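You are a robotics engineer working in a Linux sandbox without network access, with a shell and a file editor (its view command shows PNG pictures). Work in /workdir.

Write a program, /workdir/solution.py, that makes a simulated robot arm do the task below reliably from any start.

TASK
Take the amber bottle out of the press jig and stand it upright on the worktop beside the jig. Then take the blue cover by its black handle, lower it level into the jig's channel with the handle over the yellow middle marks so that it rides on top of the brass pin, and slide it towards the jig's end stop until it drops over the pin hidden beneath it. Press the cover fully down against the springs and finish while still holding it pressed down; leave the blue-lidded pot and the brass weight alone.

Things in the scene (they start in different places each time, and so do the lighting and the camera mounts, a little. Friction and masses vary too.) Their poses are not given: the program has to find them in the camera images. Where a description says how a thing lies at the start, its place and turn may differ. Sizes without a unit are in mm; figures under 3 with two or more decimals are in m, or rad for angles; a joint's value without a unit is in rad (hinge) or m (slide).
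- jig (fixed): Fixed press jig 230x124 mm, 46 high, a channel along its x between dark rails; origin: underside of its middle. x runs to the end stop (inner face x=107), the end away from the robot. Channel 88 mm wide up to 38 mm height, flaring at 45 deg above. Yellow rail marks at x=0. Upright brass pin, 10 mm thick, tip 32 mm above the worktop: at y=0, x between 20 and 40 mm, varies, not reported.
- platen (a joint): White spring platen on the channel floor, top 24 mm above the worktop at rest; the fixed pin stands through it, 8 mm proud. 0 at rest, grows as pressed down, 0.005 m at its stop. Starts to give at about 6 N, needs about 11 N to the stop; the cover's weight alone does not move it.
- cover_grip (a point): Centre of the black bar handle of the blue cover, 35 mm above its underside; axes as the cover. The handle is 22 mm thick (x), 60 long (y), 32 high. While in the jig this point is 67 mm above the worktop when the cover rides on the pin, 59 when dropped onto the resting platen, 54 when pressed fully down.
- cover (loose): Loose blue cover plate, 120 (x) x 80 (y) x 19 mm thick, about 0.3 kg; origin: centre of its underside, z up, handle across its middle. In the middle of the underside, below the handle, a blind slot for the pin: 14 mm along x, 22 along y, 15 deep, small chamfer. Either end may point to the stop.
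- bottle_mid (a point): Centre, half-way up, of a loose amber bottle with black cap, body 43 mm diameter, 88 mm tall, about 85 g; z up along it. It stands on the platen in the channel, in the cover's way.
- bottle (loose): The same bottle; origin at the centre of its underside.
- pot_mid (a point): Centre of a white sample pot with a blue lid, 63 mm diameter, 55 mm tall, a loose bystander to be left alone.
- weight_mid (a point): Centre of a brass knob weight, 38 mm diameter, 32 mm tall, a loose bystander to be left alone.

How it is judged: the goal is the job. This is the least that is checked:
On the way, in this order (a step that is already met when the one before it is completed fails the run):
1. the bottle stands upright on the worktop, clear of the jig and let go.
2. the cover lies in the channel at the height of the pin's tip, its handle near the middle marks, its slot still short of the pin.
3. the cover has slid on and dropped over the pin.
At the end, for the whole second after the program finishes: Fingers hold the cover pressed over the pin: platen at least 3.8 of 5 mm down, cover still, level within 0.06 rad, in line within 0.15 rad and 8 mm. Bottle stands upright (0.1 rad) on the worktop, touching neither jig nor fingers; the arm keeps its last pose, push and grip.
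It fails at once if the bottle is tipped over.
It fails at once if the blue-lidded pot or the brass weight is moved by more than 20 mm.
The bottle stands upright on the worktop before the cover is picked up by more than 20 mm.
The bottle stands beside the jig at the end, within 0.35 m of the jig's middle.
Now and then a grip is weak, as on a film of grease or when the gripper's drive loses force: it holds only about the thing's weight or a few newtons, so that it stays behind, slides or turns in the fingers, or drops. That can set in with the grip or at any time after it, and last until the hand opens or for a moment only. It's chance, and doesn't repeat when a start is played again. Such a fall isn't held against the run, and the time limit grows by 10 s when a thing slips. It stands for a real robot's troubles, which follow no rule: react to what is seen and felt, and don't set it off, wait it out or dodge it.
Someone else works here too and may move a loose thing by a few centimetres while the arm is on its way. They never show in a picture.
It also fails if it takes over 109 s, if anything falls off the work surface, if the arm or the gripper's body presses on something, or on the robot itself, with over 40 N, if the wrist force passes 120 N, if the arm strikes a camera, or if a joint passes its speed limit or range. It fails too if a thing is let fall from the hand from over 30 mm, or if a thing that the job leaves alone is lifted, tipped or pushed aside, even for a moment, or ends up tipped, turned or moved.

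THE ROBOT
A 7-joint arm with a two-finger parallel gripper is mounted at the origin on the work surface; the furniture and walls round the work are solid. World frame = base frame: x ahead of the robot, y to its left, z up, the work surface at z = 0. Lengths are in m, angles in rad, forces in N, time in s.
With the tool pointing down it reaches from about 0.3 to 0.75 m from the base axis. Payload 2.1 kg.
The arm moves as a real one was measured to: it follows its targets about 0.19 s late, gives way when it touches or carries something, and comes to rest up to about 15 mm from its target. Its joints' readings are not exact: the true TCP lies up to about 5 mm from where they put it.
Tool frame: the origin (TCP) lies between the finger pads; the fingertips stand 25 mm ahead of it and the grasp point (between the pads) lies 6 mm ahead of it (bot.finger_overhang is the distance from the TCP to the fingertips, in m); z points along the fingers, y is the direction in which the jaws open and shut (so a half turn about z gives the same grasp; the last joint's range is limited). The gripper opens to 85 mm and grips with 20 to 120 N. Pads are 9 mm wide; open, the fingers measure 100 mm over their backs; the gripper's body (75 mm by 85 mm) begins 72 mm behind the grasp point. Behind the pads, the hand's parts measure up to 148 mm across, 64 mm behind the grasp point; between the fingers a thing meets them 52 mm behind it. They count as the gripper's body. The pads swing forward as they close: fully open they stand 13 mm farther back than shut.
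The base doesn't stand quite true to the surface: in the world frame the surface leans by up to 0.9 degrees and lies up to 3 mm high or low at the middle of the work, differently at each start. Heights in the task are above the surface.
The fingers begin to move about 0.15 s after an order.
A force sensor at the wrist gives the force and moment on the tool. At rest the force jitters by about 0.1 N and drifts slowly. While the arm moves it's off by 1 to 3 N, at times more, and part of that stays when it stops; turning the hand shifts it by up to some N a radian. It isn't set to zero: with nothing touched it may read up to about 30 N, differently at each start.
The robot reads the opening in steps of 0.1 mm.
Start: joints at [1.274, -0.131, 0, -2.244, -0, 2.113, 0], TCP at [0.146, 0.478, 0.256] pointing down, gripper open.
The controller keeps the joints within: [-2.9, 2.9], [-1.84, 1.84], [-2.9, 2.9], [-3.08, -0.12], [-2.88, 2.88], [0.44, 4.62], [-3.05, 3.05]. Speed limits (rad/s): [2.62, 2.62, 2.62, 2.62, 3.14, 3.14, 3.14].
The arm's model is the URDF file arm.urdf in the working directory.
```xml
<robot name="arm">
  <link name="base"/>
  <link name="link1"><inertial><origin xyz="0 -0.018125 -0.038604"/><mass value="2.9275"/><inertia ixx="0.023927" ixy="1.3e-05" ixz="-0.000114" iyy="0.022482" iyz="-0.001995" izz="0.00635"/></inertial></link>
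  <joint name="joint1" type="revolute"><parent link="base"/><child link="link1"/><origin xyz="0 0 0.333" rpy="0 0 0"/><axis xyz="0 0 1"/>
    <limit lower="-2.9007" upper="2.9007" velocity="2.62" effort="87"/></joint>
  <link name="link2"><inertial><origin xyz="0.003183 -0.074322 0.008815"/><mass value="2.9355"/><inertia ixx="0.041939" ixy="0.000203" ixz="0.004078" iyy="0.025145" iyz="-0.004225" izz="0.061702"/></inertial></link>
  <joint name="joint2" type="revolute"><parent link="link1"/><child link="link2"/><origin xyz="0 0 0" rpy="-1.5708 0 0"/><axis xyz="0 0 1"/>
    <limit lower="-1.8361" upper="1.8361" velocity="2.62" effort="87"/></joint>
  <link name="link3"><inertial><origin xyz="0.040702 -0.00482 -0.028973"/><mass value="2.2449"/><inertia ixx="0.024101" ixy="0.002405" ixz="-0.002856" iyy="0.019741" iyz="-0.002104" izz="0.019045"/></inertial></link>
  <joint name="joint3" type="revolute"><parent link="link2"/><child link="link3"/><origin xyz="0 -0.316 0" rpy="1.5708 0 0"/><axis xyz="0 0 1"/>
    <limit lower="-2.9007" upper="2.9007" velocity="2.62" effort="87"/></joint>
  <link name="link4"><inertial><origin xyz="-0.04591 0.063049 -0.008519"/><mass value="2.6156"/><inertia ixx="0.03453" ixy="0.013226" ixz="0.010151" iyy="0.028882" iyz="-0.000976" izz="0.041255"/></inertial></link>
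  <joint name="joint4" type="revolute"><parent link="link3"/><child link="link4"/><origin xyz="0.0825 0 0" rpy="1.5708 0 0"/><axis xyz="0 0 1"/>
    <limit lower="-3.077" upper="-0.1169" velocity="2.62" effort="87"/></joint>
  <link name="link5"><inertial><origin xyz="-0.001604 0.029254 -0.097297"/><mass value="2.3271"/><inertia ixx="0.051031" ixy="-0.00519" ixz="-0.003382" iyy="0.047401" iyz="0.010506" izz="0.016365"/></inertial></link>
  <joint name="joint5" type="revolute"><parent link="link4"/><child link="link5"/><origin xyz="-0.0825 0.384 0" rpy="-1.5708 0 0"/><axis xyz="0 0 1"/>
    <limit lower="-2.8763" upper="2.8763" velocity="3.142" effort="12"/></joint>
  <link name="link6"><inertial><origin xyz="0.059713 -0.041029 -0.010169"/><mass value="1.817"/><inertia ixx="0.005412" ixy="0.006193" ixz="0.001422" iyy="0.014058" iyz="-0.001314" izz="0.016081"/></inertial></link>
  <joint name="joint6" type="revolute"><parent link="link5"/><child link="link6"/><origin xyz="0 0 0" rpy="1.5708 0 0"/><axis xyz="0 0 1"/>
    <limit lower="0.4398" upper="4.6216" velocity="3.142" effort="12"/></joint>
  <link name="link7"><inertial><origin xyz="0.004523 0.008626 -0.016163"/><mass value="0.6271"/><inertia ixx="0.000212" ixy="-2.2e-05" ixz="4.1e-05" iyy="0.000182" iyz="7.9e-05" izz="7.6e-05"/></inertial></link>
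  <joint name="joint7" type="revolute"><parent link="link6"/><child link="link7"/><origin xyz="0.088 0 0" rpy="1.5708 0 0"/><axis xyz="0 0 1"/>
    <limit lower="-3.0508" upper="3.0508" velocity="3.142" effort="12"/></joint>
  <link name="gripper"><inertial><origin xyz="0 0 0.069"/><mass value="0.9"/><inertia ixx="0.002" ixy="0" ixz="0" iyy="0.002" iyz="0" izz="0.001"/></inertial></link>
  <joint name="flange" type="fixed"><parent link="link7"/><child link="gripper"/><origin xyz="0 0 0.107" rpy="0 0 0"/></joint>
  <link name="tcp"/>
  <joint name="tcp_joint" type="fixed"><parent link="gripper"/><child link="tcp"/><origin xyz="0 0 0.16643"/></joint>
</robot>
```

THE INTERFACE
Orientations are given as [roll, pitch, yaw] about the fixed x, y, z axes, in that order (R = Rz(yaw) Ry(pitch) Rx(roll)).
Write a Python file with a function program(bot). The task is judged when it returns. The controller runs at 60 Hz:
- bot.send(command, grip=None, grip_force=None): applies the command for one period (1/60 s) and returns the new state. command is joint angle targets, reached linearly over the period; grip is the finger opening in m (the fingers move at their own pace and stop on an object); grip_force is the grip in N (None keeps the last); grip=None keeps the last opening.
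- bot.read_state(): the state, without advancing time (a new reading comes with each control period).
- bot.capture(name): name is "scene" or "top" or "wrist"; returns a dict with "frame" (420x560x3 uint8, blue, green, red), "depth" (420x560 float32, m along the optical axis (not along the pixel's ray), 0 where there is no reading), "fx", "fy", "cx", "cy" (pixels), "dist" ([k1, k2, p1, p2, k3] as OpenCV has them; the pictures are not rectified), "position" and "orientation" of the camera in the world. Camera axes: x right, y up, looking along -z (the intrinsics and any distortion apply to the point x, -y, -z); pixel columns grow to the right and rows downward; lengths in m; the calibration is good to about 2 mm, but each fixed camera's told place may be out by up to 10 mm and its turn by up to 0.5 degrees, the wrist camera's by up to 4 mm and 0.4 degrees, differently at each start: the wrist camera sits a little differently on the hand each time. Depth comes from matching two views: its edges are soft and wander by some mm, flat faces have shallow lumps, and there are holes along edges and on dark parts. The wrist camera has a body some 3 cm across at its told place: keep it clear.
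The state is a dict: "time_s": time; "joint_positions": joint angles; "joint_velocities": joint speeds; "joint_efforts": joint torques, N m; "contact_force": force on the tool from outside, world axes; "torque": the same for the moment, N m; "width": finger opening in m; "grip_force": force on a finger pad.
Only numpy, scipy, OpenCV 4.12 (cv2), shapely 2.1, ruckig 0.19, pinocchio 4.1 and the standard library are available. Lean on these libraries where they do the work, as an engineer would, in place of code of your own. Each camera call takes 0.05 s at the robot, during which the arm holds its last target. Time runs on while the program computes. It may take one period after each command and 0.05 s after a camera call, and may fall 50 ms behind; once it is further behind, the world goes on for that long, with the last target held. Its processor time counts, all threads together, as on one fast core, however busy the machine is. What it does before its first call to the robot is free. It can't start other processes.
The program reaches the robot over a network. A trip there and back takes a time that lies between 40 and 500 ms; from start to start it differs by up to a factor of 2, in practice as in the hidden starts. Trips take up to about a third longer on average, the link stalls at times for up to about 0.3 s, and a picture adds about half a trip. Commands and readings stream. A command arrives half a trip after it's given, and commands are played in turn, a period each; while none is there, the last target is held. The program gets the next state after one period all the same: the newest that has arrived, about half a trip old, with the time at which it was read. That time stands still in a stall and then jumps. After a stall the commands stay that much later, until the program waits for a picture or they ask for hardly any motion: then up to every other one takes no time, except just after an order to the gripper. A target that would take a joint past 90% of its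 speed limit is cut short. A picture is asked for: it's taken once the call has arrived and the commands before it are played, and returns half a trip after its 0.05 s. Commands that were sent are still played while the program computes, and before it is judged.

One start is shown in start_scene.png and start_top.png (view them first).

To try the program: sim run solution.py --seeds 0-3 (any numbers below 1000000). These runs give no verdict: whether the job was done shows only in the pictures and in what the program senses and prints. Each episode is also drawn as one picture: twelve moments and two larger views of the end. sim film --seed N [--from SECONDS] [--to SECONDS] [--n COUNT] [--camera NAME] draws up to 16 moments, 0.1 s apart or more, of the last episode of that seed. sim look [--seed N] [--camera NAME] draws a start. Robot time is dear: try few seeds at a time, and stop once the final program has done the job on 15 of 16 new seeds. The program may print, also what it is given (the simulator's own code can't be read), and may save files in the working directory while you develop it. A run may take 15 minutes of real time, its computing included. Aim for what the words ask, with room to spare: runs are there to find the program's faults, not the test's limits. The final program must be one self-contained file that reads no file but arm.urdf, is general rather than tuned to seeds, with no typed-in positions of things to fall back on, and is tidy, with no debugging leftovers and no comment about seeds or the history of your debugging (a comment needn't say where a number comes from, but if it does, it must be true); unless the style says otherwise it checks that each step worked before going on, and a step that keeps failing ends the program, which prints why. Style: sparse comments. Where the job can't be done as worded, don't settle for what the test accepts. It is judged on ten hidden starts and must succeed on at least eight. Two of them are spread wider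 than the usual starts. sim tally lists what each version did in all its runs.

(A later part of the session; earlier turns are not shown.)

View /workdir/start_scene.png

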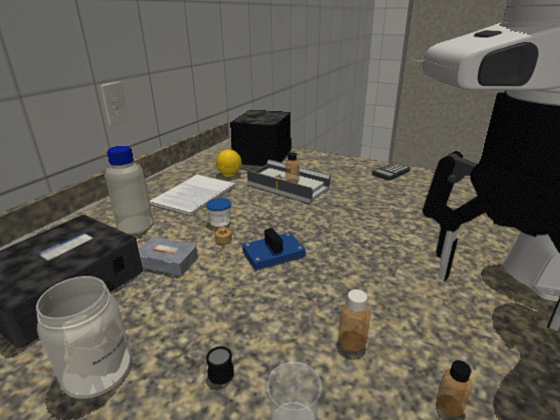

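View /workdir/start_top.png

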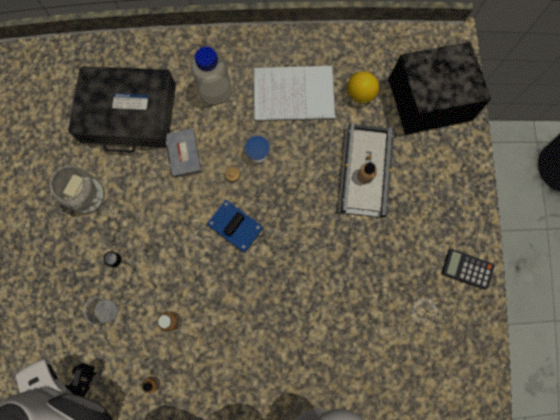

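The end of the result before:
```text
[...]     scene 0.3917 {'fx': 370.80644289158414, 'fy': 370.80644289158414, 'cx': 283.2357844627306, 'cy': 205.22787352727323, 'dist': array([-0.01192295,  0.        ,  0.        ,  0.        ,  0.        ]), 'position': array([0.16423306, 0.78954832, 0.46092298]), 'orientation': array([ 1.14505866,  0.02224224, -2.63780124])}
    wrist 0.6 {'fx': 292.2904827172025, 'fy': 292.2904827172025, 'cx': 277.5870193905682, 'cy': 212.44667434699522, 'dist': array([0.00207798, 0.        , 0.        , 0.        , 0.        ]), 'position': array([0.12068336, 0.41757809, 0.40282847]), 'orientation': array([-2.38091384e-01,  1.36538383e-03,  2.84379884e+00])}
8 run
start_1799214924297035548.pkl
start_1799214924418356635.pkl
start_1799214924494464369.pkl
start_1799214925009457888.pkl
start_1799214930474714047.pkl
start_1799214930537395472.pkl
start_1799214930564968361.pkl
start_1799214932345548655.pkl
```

```bash
cd /workdir; cat > lib0.py <<'E'
import numpy as np,cv2,pickle,glob
from scipy.spatial.transform import Rotation as Rot
def cloud(c):
    K=np.array([[c['fx'],0,c['cx']],[0,c['fy'],c['cy']],[0,0,1]])
    u,v=np.meshgrid(np.arange(560.),np.arange(420.))
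    n=cv2.undistortPoints(np.stack([u,v],-1).reshape(-1,1,2),K,c['dist']).reshape(420,560,2)
    R=Rot.from_euler('xyz',c['orientation']).as_matrix()@np.diag([1,-1,-1])
    return (np.dstack([n,np.ones((420,560))])*c['depth'][...,None])@R.T+c['position']
E
python3 -c "
from lib0 import *
import pinocchio as pin
fs=sorted(glob.glob('data/start*'))
out=[]
for f in fs[:2]:
    d=pickle.load(open(f,'rb'))
    row=[]
    for n in ('top','wrist','scene'):
        P=cloud(d[n]);z=P[...,2]
        im=cv2.applyColorMap(np.clip((z+.02)/.12*255,0,255).astype(np.uint8),cv2.COLORMAP_TURBO);im[d[n]['depth']==0]=0
        row.append(np.vstack([d[n]['frame'],im]))
    out.append(np.hstack(row))
cv2.imwrite('m.png',np.vstack(out))
m=pin.buildModelFromUrdf('arm.urdf');D=m.createData()
pin.framesForwardKinematics(m,D,d['s']['joint_positions']);T=D.oMf[m.getFrameId('tcp')]
print(T);c=d['wrist'];print(T.rotation.T@(c['position']-T.translation));print(T.rotation.T@Rot.from_euler('xyz',c['orientation']).as_matrix())
print(c['depth'][c['depth']>0].min())
"
```

View /workdir/m.png

```text
  R =
    0.292647      0.95622  0.000521898
    0.956219    -0.292648   0.00178807
  0.00186252 -2.42245e-05    -0.999998
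  p = 0.146465 0.478579 0.257163

[-0.06559941 -0.00682423 -0.14578864]
[[ 7.55778217e-04 -9.72227541e-01 -2.34036403e-01]
 [-9.99998740e-01 -4.08041856e-04 -1.53423882e-03]
 [ 1.39613258e-03  2.34037268e-01 -9.72226624e-01]]
0.055113614
```

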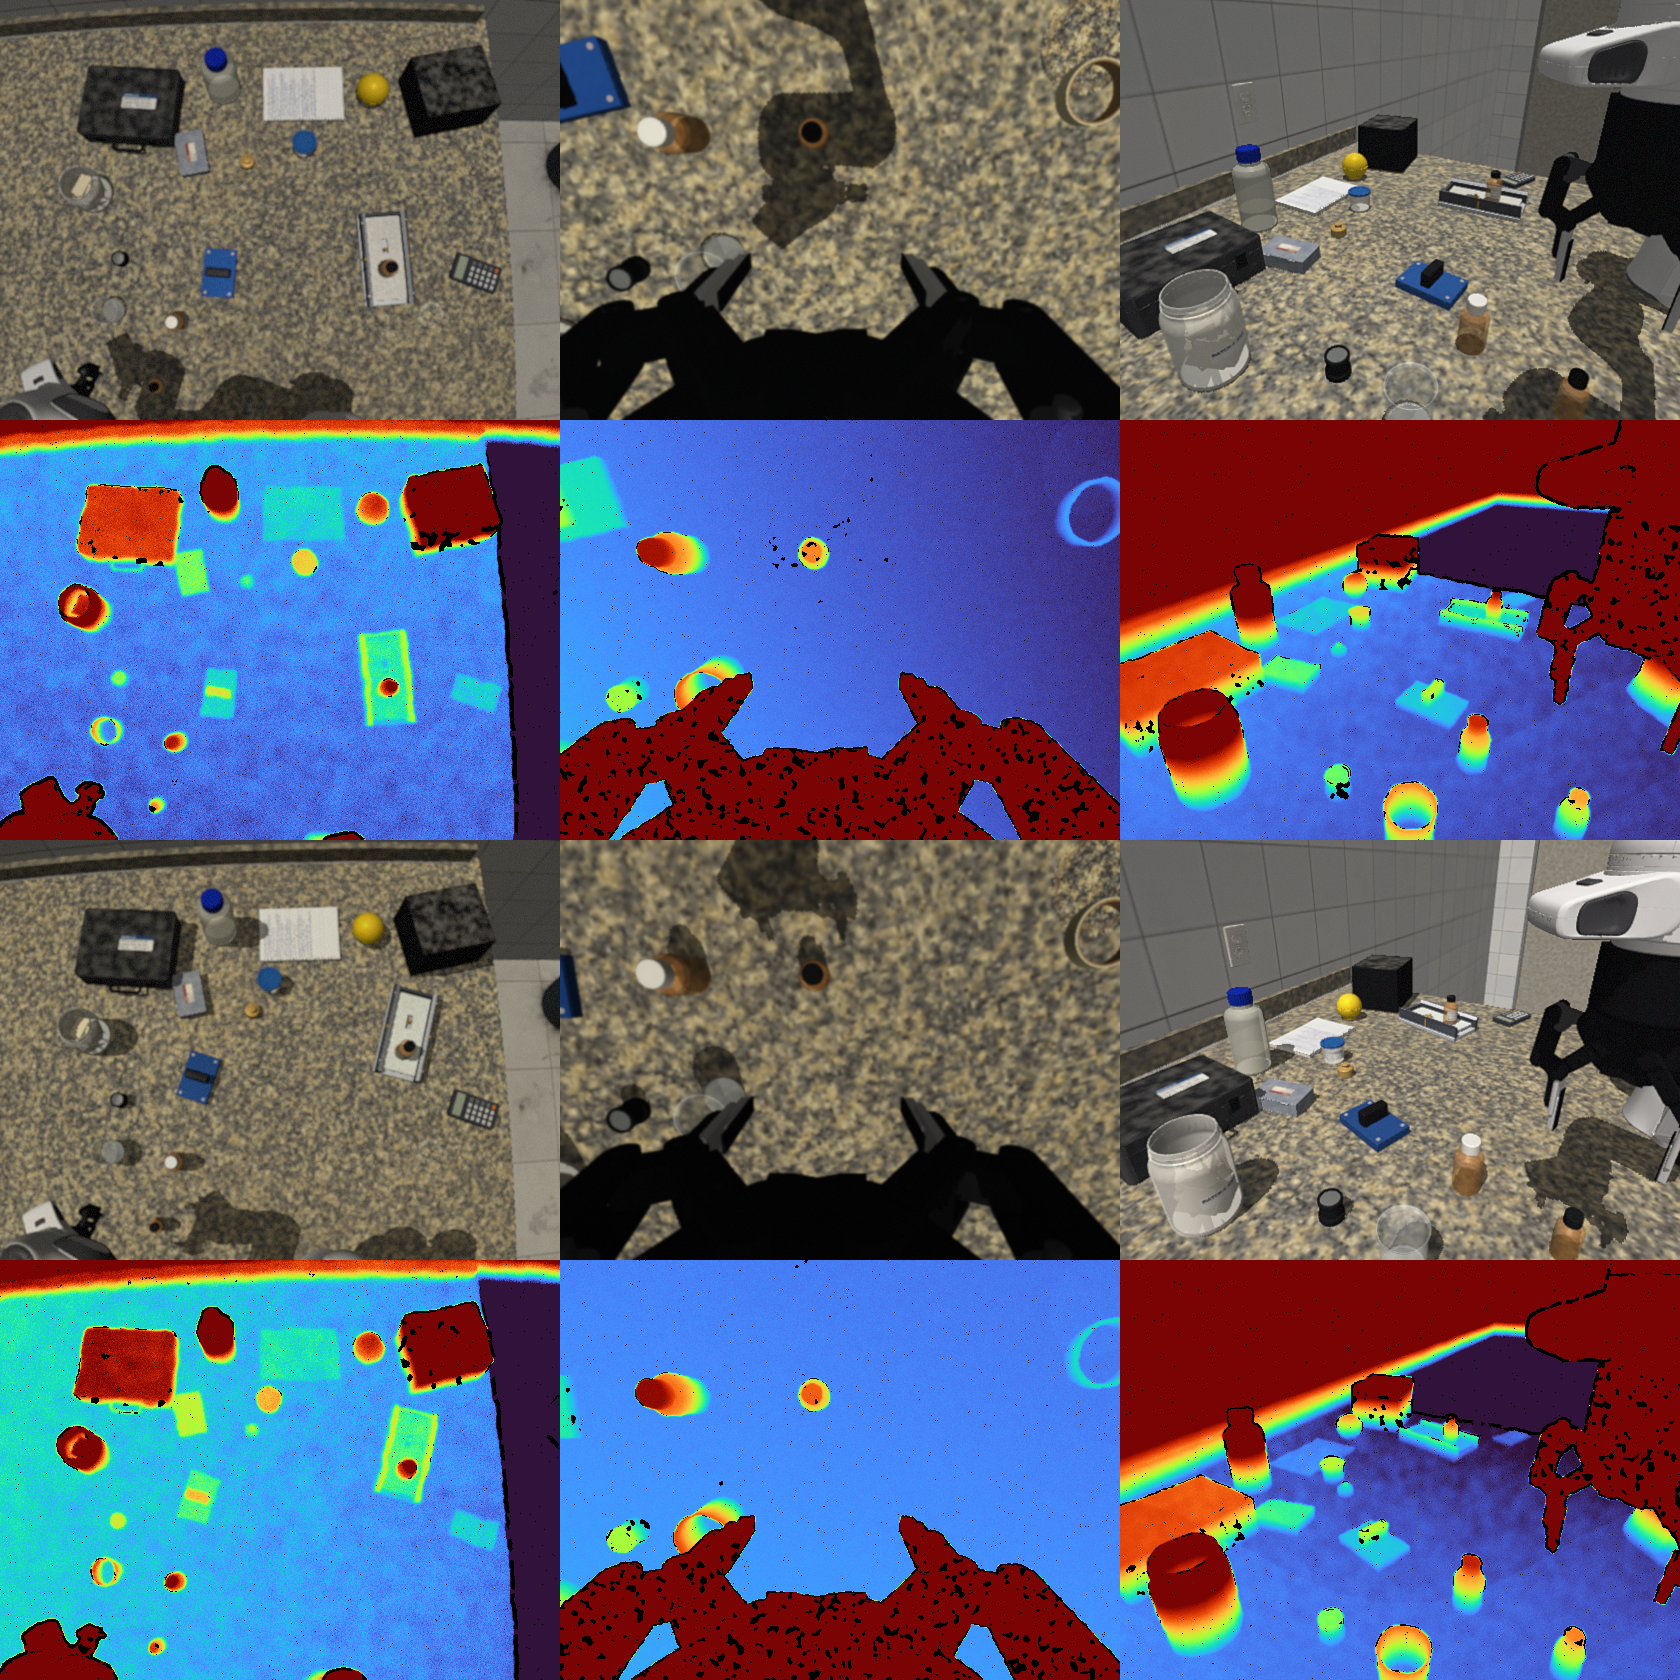

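```bash
cd /workdir; cat > probe1.py <<'E'
import pickle,time,numpy as np,cv2,pinocchio as pin
from scipy.spatial.transform import Rotation as Rot
exec(open('lib0.py').read())
m=pin.buildModelFromUrdf('arm.urdf');D=m.createData();F=m.getFrameId('tcp')
def fk(q):
    pin.framesForwardKinematics(m,D,q);return D.oMf[F].translation.copy(),D.oMf[F].rotation.copy()
def ik(q,p,R):
    q=q.copy()
    for i in range(3):
        a,b=fk(q);e=np.r_[p-a,pin.log3(R@b.T)]
        J=pin.computeFrameJacobian(m,D,q,F,pin.LOCAL_WORLD_ALIGNED);J[:,2]=0
        q+=J.T@np.linalg.solve(J@J.T+1e-6*np.eye(6),e)
    return q
def down(y): return Rot.from_euler('xyz',[np.pi,0,y]).as_matrix()
def program(bot):
    s=bot.read_state();S=dict(q=s['joint_positions'].copy(),yaw=1.274);S['p']=fk(S['q'])[0];log=[];pics=[]
    def send(**k):
        s=bot.send(S['q'],**k);log.append((S['q'].copy(),s));return s
    def hold(T,**k):
        for i in range(int(T*60)):s=send(**k)
        return s
    def move(p,y,T):
        p0,y0=S['p'],S['yaw'];n=int(T*60);p=np.array(p)
        for i in range(1,n+1):
            u=i/n;u=u**3*(10-15*u+6*u*u);S['p']=p0+(p-p0)*u;S['yaw']=y0+(y-y0)*u
            S['q']=ik(S['q'],S['p'],down(S['yaw']));send()
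    def pic(n='wrist'):
        c=bot.capture(n);c['s']=bot.read_state();pics.append(c);return c
    c=pic('top');P=cloud(c);hsv=cv2.cvtColor(c['frame'],cv2.COLOR_BGR2HSV)
    jig=np.median(P[252:258,382:388].reshape(-1,3),0);cov=np.median(P[270:276,216:222].reshape(-1,3),0);print(jig,cov)
    pic()
    move([jig[0],jig[1],.2],np.pi/2,3);hold(1);pic()
    move([jig[0],jig[1],.2],-np.pi/2,3);hold(1);pic()
    move([jig[0]-.05,jig[1],.16],0,2);hold(1);pic()
    move([cov[0],cov[1],.16],np.pi/2,2);hold(1);pic()
    move([cov[0],cov[1],.10],np.pi/2,1);hold(1);pic()
    hold(1.5,grip=0.022);pic()
    x,y=(jig[:2]+cov[:2])/2
    move([x,y,.06],np.pi/2,1.5);f0=hold(1)['contact_force']
    for d in ([.01,0,0],[-.01,0,0],[0,.01,0],[0,-.01,0]):
        move(S['p']+d,np.pi/2,1.);hold(.4)
    for i in range(600):
        S['p']=S['p']-[0,0,.012/60];S['q']=ik(S['q'],S['p'],down(S['yaw']));s=send()
        if s['contact_force'][2]-f0[2]>16:break
    hold(1);pic()
    move(S['p']+[0,0,.05],np.pi/2,3);hold(.5)
    pickle.dump((log,pics),open('data/p1.pkl','wb'))
E
sim run probe1.py --seeds 3
cat > plot.py <<'E'
import numpy as np,cv2
def plot(t,rows,fn,W=1600,H=220,marks=()):
    im=np.full((H*len(rows),W,3),255,np.uint8);cols=[(0,0,220),(0,150,0),(220,0,0),(0,160,200),(200,0,200),(160,160,0),(0,0,0)]
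    X=lambda x:(70+(x-t[0])/(t[-1]-t[0])*(W-80))
    for k,(name,y) in enumerate(rows):
        y=np.array(y).reshape(len(t),-1);lo,hi=y.min(),y.max()+1e-9
        Y=lambda v:(k*H+H-15-(v-lo)/(hi-lo)*(H-30))
        st=10**np.floor(np.log10((hi-lo)/2));st*=1 if (hi-lo)/st<10 else 2
        for v in np.arange(np.ceil(lo/st)*st,hi,st):
            cv2.line(im,(70,int(Y(v))),(W,int(Y(v))),(225,225,225));cv2.putText(im,'%.4g'%v,(2,int(Y(v))+4),0,.4,(0,0,0))
        for v in np.arange(np.ceil(t[0]),t[-1],1 if t[-1]-t[0]<45 else 2):
            cv2.line(im,(int(X(v)),k*H+10),(int(X(v)),k*H+H-12),(230,230,230));cv2.putText(im,'%d'%v,(int(X(v))-5,k*H+H-2),0,.35,(0,0,0))
        for j in range(y.shape[1]): cv2.polylines(im,[np.c_[X(t),Y(y[:,j])].astype(np.int32)],False,cols[j],1,cv2.LINE_AA)
        cv2.putText(im,name,(80,k*H+14),0,.5,(0,0,0))
    cv2.imwrite(fn,im)
E
python3 -c "
from probe1 import *
from plot import plot
log,pics=pickle.load(open('data/p1.pkl','rb'))
t=np.arange(len(log))/60
qc=np.array([l[0] for l in log]);q=np.array([l[1]['joint_positions'] for l in log])
pc=np.array([fk(a)[0] for a in qc]);p=np.array([fk(a)[0] for a in q]);r=np.array([pin.log3(fk(a)[1]@fk(b)[1].T) for a,b in zip(q,qc)])
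f=np.array([l[1]['contact_force'] for l in log]);tq=np.array([l[1]['torque'] for l in log])
plot(t,[('p',p),('err mm',np.clip((p-pc)*1e3,-25,25)),('rot err mrad',np.clip(r*1e3,-60,60)),('qerr',np.clip((q-qc)*1e3,-40,40)),('f',f-f[0]),('tq',tq-tq[0]),('w',[l[1]['width'] for l in log])],'pl.png')
print(p[:,2].min())
im=[c['frame'] for c in pics[2:8]]
cv2.imwrite('m.png',cv2.resize(np.vstack([np.hstack(im[i:i+2]) for i in (0,2,4)]),None,fx=1.5,fy=1.5))
"
```

View /workdir/m.png

View /workdir/pl.png

```text
seed 3: ran (39.77 s, 0.05 s of it while the program computed)
  peaks (forces smoothed over 0.04 s; joint_speed as a share of its limit): {'wrist_N': 22.76, 'joint_speed': 0.62}; upsets: ['cover was moved 25 mm at 2.1 s']
  printed:
    [ 0.45091963 -0.17164921  0.02270166] [0.4100999  0.2364122  0.05093089]
seed 3 drawn, picture: /workdir/pics/film_9_3.png
1 run
0.020580595879770125
```

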